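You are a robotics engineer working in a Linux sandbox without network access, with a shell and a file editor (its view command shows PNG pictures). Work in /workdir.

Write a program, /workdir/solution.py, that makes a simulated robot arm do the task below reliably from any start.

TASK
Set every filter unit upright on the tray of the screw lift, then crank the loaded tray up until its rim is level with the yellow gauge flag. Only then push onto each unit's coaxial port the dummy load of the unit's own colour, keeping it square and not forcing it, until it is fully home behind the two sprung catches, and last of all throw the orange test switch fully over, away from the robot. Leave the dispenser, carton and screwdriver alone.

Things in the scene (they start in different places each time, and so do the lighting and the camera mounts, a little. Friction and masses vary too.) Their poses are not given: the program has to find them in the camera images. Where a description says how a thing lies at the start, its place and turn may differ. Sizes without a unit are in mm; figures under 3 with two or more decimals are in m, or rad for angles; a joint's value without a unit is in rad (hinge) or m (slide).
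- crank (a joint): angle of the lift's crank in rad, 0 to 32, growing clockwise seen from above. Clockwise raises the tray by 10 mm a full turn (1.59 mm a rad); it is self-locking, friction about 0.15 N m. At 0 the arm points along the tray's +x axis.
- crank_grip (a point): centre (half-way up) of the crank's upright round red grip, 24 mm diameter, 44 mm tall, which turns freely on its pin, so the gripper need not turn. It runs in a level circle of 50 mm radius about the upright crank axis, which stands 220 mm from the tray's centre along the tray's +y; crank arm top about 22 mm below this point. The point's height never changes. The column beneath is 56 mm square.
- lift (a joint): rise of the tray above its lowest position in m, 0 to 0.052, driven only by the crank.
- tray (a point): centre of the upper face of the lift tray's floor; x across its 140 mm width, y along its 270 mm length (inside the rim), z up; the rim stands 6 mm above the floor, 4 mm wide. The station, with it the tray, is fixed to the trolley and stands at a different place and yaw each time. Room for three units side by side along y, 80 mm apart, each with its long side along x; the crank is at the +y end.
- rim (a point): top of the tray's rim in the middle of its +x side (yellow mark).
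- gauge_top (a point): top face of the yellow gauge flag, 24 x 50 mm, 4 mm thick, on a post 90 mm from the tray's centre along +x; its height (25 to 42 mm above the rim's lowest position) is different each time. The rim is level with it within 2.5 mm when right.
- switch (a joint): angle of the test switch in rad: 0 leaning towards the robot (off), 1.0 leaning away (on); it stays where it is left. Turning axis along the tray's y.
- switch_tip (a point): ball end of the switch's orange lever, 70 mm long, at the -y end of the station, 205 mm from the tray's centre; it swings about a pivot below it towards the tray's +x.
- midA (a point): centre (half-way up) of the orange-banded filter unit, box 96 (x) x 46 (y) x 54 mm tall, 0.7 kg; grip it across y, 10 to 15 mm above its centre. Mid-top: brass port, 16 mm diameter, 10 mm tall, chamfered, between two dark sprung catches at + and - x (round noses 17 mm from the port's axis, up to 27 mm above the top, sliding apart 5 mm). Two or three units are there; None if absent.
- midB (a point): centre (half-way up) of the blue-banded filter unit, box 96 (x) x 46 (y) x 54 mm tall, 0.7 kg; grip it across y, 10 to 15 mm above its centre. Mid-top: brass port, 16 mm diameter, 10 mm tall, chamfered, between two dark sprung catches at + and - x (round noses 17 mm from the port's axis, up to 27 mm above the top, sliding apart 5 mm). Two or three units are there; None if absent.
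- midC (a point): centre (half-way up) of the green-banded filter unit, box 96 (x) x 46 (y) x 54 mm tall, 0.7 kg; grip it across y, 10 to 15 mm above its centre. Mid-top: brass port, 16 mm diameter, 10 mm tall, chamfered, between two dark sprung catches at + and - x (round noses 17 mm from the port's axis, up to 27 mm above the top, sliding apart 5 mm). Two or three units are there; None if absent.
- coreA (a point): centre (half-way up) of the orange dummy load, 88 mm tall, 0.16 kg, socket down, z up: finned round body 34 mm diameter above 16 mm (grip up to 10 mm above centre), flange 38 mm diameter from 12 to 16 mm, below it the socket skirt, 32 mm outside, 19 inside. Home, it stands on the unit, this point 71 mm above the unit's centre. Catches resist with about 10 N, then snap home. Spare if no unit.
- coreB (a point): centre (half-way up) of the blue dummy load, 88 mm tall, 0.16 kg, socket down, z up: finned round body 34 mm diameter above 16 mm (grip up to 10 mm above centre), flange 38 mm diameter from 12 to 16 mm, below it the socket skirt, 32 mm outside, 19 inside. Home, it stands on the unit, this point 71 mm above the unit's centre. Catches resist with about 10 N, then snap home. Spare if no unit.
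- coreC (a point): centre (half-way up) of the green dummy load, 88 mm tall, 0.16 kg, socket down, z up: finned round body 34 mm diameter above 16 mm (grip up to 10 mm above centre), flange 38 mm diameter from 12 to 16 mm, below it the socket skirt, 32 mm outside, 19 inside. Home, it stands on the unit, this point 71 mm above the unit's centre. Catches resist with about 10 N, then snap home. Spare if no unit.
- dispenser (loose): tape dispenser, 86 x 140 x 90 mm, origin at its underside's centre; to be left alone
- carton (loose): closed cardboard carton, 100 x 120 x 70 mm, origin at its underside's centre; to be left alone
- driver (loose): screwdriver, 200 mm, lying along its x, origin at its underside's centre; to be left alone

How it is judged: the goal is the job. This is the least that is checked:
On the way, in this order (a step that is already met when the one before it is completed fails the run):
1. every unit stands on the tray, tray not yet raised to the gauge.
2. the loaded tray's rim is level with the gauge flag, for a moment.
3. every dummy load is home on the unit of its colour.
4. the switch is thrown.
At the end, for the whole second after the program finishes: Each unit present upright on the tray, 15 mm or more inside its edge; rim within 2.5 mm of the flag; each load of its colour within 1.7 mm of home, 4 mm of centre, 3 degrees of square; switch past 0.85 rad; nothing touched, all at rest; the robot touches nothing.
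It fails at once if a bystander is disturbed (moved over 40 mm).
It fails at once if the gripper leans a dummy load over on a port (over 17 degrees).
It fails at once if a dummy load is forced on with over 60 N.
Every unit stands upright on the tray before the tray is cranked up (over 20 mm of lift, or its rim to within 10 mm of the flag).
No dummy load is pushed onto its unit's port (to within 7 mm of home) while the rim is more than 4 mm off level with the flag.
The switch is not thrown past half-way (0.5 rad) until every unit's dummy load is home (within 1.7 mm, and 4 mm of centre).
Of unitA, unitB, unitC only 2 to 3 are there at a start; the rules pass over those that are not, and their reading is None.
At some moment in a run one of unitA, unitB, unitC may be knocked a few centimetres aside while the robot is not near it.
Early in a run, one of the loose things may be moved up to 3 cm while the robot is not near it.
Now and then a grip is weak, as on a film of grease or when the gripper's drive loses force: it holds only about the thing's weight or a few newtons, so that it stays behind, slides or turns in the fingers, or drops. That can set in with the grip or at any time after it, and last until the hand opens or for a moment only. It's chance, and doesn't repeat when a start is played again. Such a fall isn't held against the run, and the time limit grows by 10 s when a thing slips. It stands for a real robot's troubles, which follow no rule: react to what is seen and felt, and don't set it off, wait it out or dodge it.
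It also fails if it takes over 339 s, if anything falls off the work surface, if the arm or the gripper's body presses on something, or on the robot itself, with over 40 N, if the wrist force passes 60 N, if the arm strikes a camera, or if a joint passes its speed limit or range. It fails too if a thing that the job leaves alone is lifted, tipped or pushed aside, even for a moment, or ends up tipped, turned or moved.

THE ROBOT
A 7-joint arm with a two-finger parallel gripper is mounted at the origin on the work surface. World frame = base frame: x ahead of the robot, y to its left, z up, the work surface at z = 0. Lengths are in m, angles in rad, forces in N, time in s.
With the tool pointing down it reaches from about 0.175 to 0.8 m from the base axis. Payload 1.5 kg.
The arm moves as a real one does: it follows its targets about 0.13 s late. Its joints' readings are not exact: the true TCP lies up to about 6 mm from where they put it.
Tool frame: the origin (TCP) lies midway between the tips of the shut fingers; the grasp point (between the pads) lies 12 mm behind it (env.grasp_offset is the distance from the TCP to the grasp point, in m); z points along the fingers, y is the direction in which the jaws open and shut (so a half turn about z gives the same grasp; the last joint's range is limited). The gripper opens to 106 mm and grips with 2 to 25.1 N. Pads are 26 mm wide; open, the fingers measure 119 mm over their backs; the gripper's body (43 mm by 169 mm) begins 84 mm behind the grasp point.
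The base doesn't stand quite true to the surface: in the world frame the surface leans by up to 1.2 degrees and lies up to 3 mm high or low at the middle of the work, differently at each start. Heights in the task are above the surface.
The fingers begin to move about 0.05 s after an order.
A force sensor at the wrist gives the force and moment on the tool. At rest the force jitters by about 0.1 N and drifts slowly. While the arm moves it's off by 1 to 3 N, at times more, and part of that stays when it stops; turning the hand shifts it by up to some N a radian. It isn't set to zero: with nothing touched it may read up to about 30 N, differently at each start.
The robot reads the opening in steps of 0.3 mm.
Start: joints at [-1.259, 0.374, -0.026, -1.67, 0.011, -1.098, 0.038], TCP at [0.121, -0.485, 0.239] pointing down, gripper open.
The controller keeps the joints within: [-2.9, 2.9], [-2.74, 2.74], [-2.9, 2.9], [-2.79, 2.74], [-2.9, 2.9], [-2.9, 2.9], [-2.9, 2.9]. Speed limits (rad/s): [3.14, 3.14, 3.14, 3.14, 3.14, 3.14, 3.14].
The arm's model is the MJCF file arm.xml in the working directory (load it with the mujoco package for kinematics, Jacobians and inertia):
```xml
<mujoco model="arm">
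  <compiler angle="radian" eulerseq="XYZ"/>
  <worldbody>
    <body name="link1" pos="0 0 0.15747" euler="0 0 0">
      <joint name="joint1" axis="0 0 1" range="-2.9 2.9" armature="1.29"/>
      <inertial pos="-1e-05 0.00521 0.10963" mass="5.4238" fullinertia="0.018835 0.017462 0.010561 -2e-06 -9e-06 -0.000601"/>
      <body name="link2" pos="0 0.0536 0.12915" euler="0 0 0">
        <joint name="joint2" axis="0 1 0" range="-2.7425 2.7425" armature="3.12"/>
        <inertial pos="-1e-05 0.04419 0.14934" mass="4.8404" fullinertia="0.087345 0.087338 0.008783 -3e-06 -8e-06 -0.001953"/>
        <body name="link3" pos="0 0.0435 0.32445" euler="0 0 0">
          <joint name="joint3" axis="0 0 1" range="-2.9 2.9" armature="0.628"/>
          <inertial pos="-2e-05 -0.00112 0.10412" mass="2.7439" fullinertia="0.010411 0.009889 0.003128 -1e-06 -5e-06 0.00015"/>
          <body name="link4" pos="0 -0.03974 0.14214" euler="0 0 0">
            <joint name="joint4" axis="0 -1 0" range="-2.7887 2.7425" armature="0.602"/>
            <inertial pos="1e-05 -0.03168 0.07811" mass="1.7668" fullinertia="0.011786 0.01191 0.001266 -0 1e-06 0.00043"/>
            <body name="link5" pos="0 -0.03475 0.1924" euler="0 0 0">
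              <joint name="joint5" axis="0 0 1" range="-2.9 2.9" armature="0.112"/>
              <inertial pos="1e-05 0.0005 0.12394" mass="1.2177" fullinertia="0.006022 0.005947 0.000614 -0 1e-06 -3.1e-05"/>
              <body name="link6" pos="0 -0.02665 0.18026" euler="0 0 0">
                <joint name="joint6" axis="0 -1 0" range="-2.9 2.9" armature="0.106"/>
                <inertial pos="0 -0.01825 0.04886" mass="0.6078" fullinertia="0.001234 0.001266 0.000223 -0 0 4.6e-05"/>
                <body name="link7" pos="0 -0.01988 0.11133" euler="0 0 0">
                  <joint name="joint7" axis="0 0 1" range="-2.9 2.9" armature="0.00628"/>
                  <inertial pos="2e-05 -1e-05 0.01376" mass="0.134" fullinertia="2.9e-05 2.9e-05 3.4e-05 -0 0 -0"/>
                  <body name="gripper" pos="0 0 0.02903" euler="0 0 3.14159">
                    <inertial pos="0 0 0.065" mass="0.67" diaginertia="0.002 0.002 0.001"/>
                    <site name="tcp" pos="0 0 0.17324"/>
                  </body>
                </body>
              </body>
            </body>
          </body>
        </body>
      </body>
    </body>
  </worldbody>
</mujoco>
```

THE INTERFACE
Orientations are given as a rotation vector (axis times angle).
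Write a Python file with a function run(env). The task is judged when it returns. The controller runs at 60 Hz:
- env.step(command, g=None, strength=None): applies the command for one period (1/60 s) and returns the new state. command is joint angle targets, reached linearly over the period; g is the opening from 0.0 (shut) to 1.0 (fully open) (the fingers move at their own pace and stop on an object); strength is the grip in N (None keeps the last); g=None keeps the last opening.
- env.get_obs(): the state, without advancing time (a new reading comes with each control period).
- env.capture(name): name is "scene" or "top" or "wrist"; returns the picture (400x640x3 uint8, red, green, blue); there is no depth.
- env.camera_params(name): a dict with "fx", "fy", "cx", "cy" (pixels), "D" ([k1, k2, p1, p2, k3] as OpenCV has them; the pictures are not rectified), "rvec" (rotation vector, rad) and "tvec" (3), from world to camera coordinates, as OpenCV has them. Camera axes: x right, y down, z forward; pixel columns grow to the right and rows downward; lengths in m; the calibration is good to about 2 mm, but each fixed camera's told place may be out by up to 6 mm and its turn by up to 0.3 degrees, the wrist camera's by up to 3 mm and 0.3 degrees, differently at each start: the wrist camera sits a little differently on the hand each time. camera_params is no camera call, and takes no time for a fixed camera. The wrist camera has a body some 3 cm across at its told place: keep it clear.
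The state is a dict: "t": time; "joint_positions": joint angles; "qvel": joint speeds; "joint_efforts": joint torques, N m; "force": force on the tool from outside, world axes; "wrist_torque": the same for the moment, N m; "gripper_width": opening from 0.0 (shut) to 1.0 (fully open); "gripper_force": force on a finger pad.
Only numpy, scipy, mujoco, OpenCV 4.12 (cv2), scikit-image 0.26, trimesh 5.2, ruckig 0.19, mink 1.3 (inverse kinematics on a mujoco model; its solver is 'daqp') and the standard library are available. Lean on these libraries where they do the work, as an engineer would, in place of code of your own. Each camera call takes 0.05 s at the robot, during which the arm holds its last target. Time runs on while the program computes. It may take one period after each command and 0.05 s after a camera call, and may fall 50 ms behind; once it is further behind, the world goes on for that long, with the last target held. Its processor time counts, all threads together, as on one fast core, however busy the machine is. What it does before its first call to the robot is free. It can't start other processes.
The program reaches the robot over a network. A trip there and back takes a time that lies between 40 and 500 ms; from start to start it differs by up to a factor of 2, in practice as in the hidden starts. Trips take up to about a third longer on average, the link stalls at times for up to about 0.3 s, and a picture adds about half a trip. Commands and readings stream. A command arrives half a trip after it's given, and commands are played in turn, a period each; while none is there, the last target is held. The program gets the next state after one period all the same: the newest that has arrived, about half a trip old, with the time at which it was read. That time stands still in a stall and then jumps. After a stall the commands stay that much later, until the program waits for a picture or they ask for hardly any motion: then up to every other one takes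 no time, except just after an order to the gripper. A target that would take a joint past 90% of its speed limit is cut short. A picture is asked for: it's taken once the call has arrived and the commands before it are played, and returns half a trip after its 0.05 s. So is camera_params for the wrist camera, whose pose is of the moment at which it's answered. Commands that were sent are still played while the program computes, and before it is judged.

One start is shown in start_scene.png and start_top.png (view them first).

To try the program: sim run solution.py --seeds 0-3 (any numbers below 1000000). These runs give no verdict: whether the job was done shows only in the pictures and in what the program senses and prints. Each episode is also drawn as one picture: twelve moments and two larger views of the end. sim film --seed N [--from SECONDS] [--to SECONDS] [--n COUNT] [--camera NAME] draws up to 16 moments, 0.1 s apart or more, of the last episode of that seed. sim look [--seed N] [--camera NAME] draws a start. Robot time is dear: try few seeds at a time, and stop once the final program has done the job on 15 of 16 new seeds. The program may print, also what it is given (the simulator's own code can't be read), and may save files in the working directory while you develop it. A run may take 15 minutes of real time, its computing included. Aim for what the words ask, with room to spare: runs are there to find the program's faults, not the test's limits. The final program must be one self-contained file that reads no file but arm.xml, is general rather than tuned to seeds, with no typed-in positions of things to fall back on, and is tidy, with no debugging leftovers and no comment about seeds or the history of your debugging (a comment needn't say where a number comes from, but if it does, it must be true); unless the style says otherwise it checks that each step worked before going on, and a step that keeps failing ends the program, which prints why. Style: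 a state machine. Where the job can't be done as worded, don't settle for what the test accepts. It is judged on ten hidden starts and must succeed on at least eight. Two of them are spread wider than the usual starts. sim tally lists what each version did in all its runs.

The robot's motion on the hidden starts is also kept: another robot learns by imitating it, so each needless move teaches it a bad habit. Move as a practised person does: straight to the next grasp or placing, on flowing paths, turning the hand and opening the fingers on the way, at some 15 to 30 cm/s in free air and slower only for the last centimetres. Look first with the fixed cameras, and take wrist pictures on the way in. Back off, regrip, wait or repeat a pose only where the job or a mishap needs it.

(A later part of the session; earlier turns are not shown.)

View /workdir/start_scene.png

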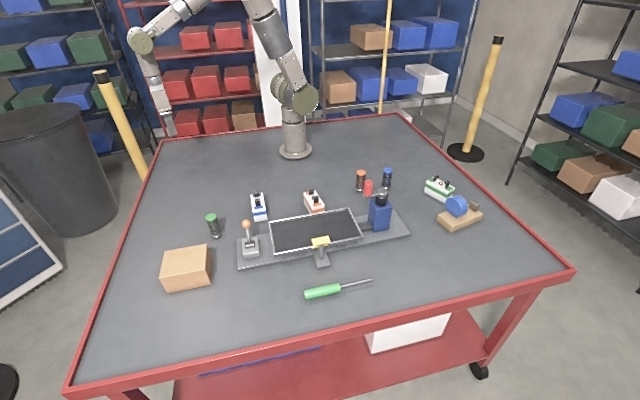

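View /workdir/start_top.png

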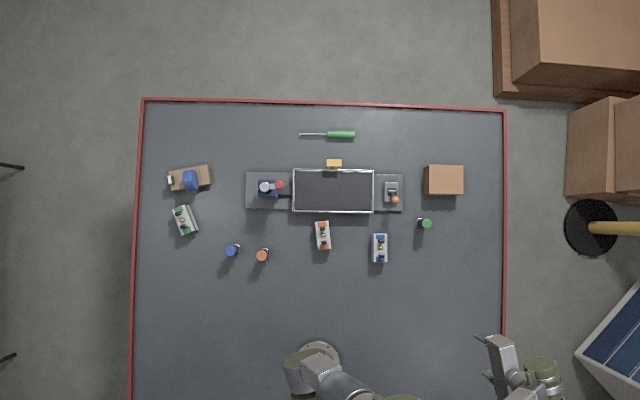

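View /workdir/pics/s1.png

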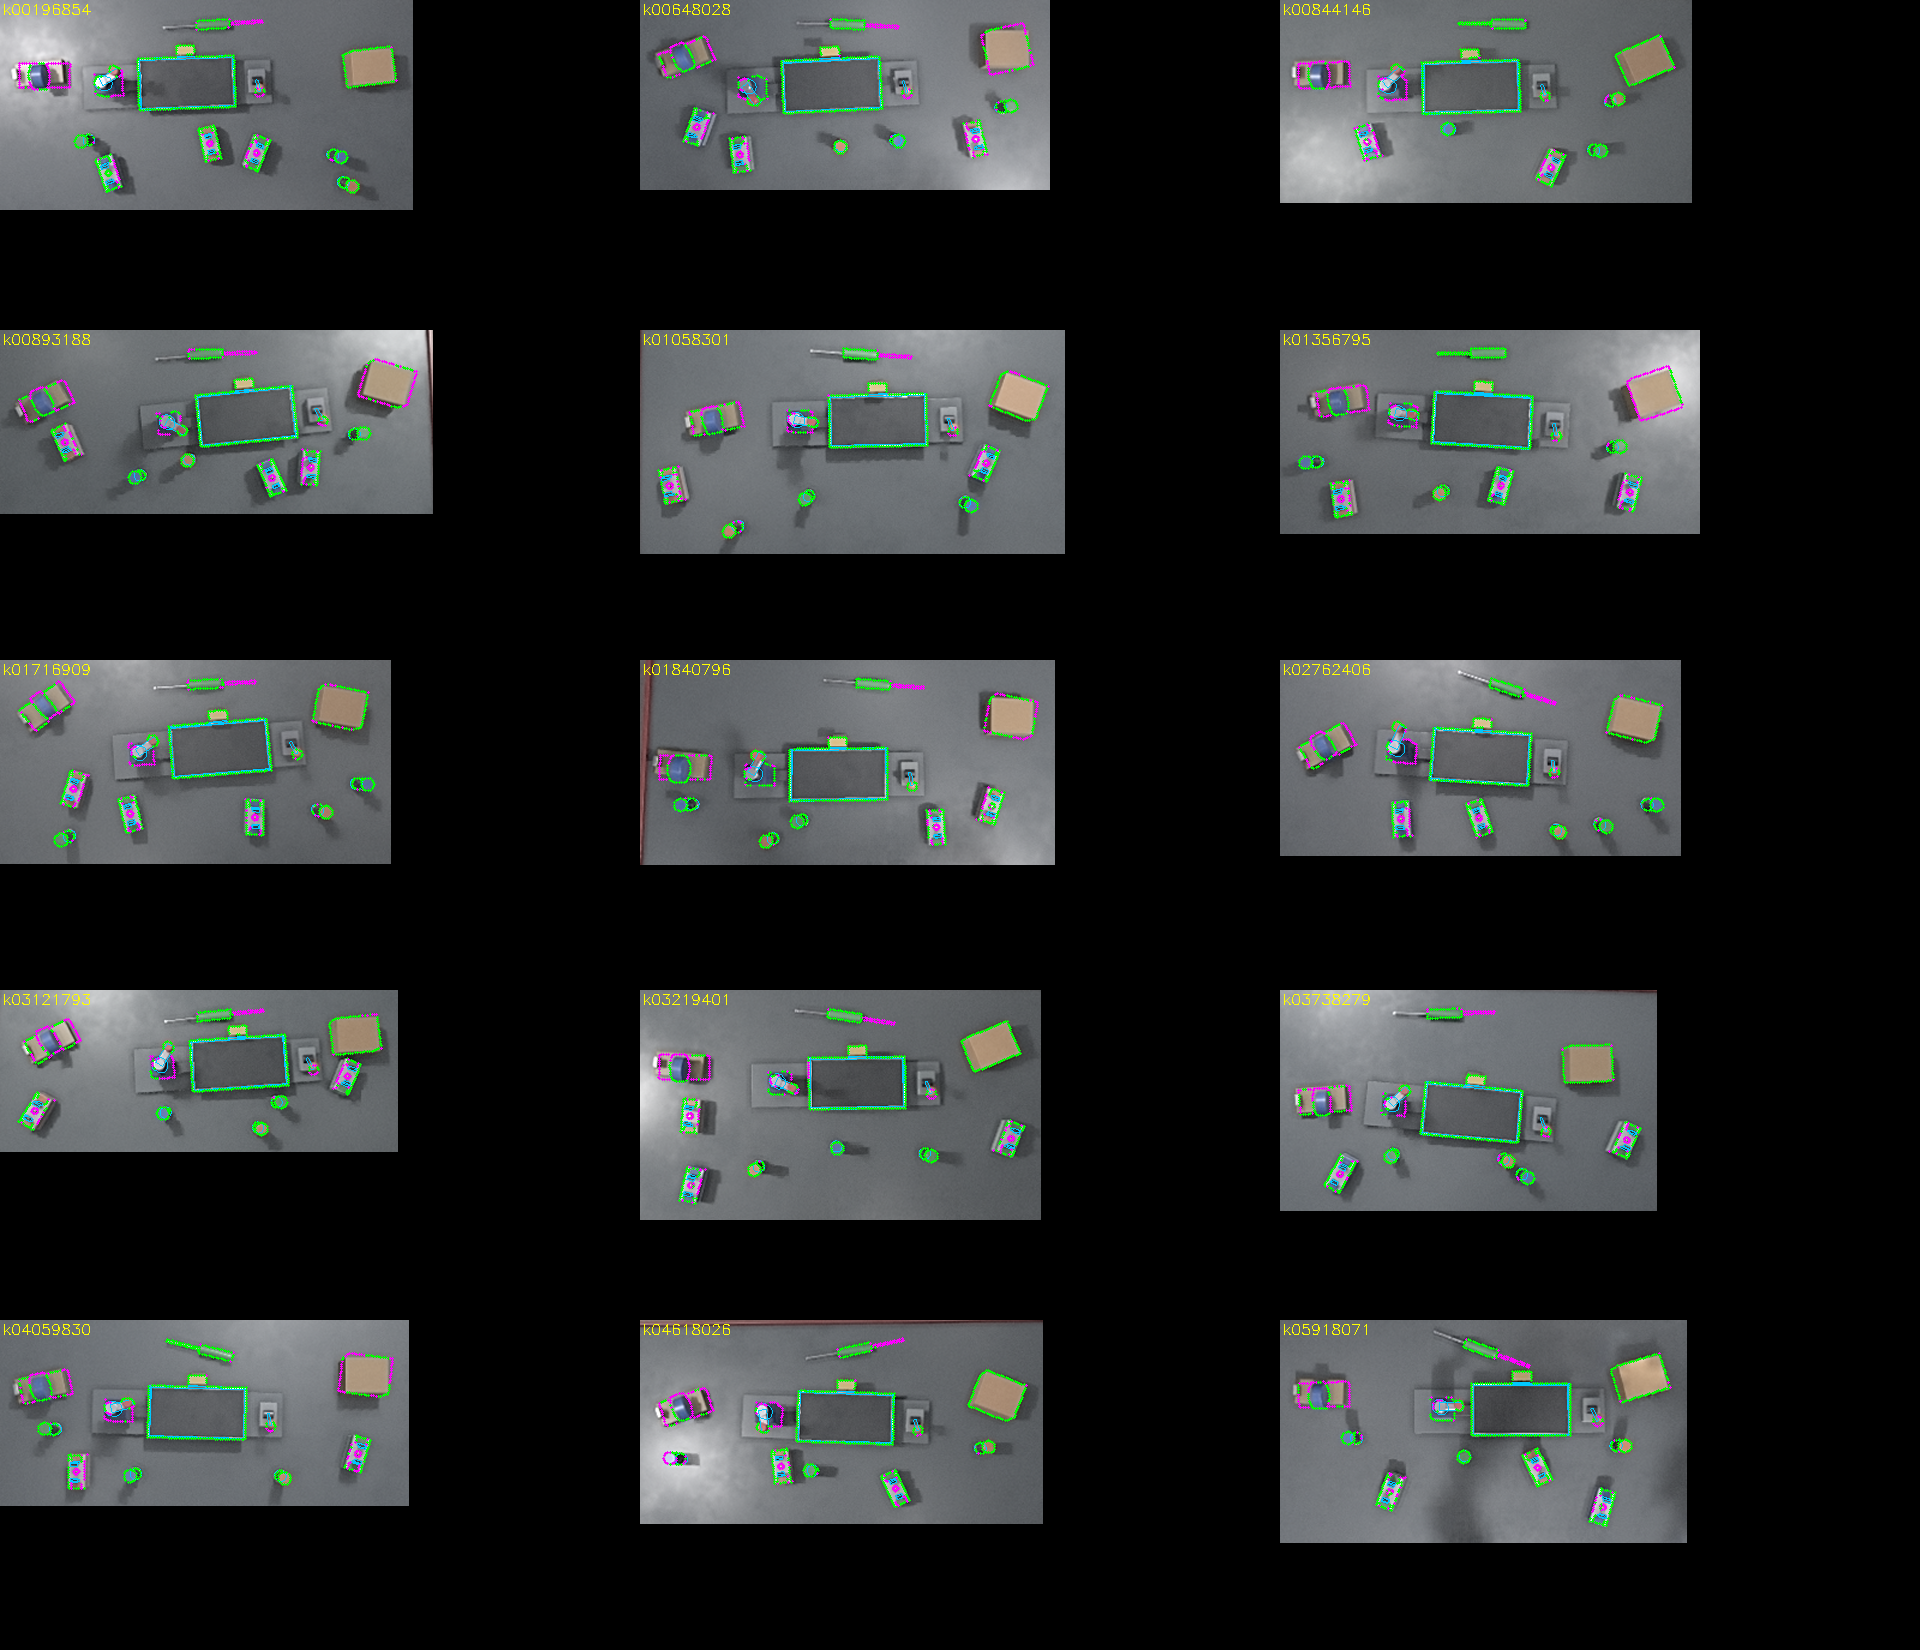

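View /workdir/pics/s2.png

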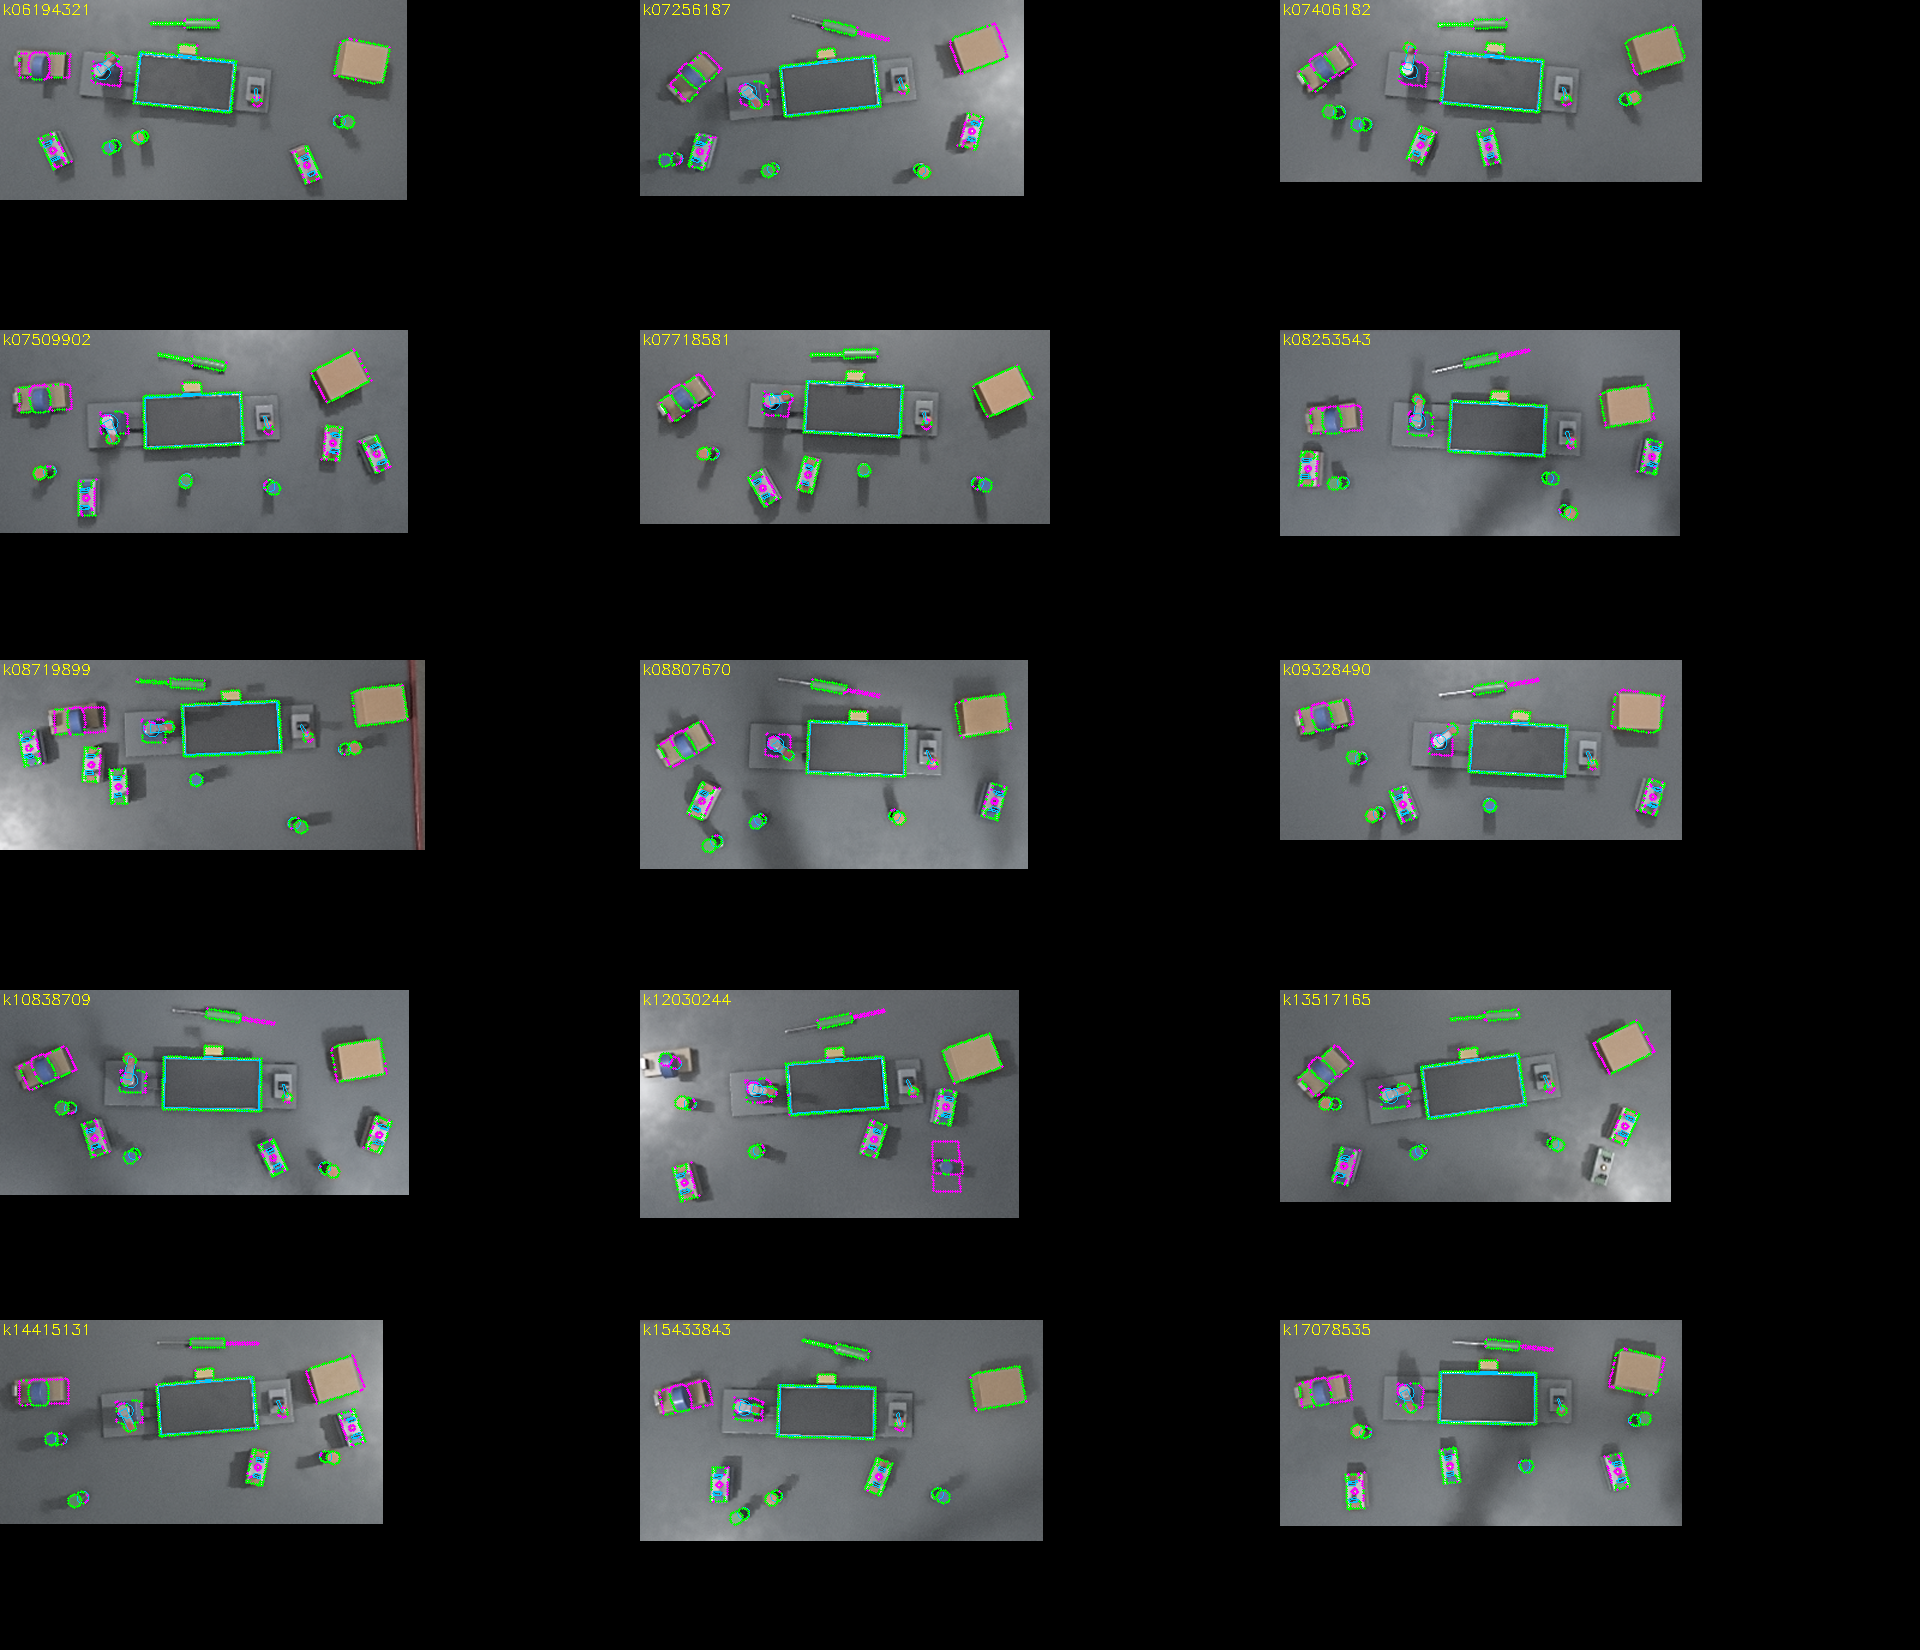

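```bash
cd /workdir && python - <<'EOF'
import pickle,cv2,numpy as np
R=[]
for k in ('12030244','13517165','04618026'):
    D=pickle.load(open('data/start_k%s.pkl'%k,'rb'))
    R.append(np.hstack([cv2.resize(D['top'][0][70:290,80:560],None,fx=2,fy=2,interpolation=cv2.INTER_CUBIC),cv2.resize(D['scene'][0][130:350,80:560],None,fx=2,fy=2,interpolation=cv2.INTER_CUBIC)]))
cv2.imwrite('pics/a.png',np.vstack(R)[...,::-1])
EOF
```

View /workdir/pics/a.png

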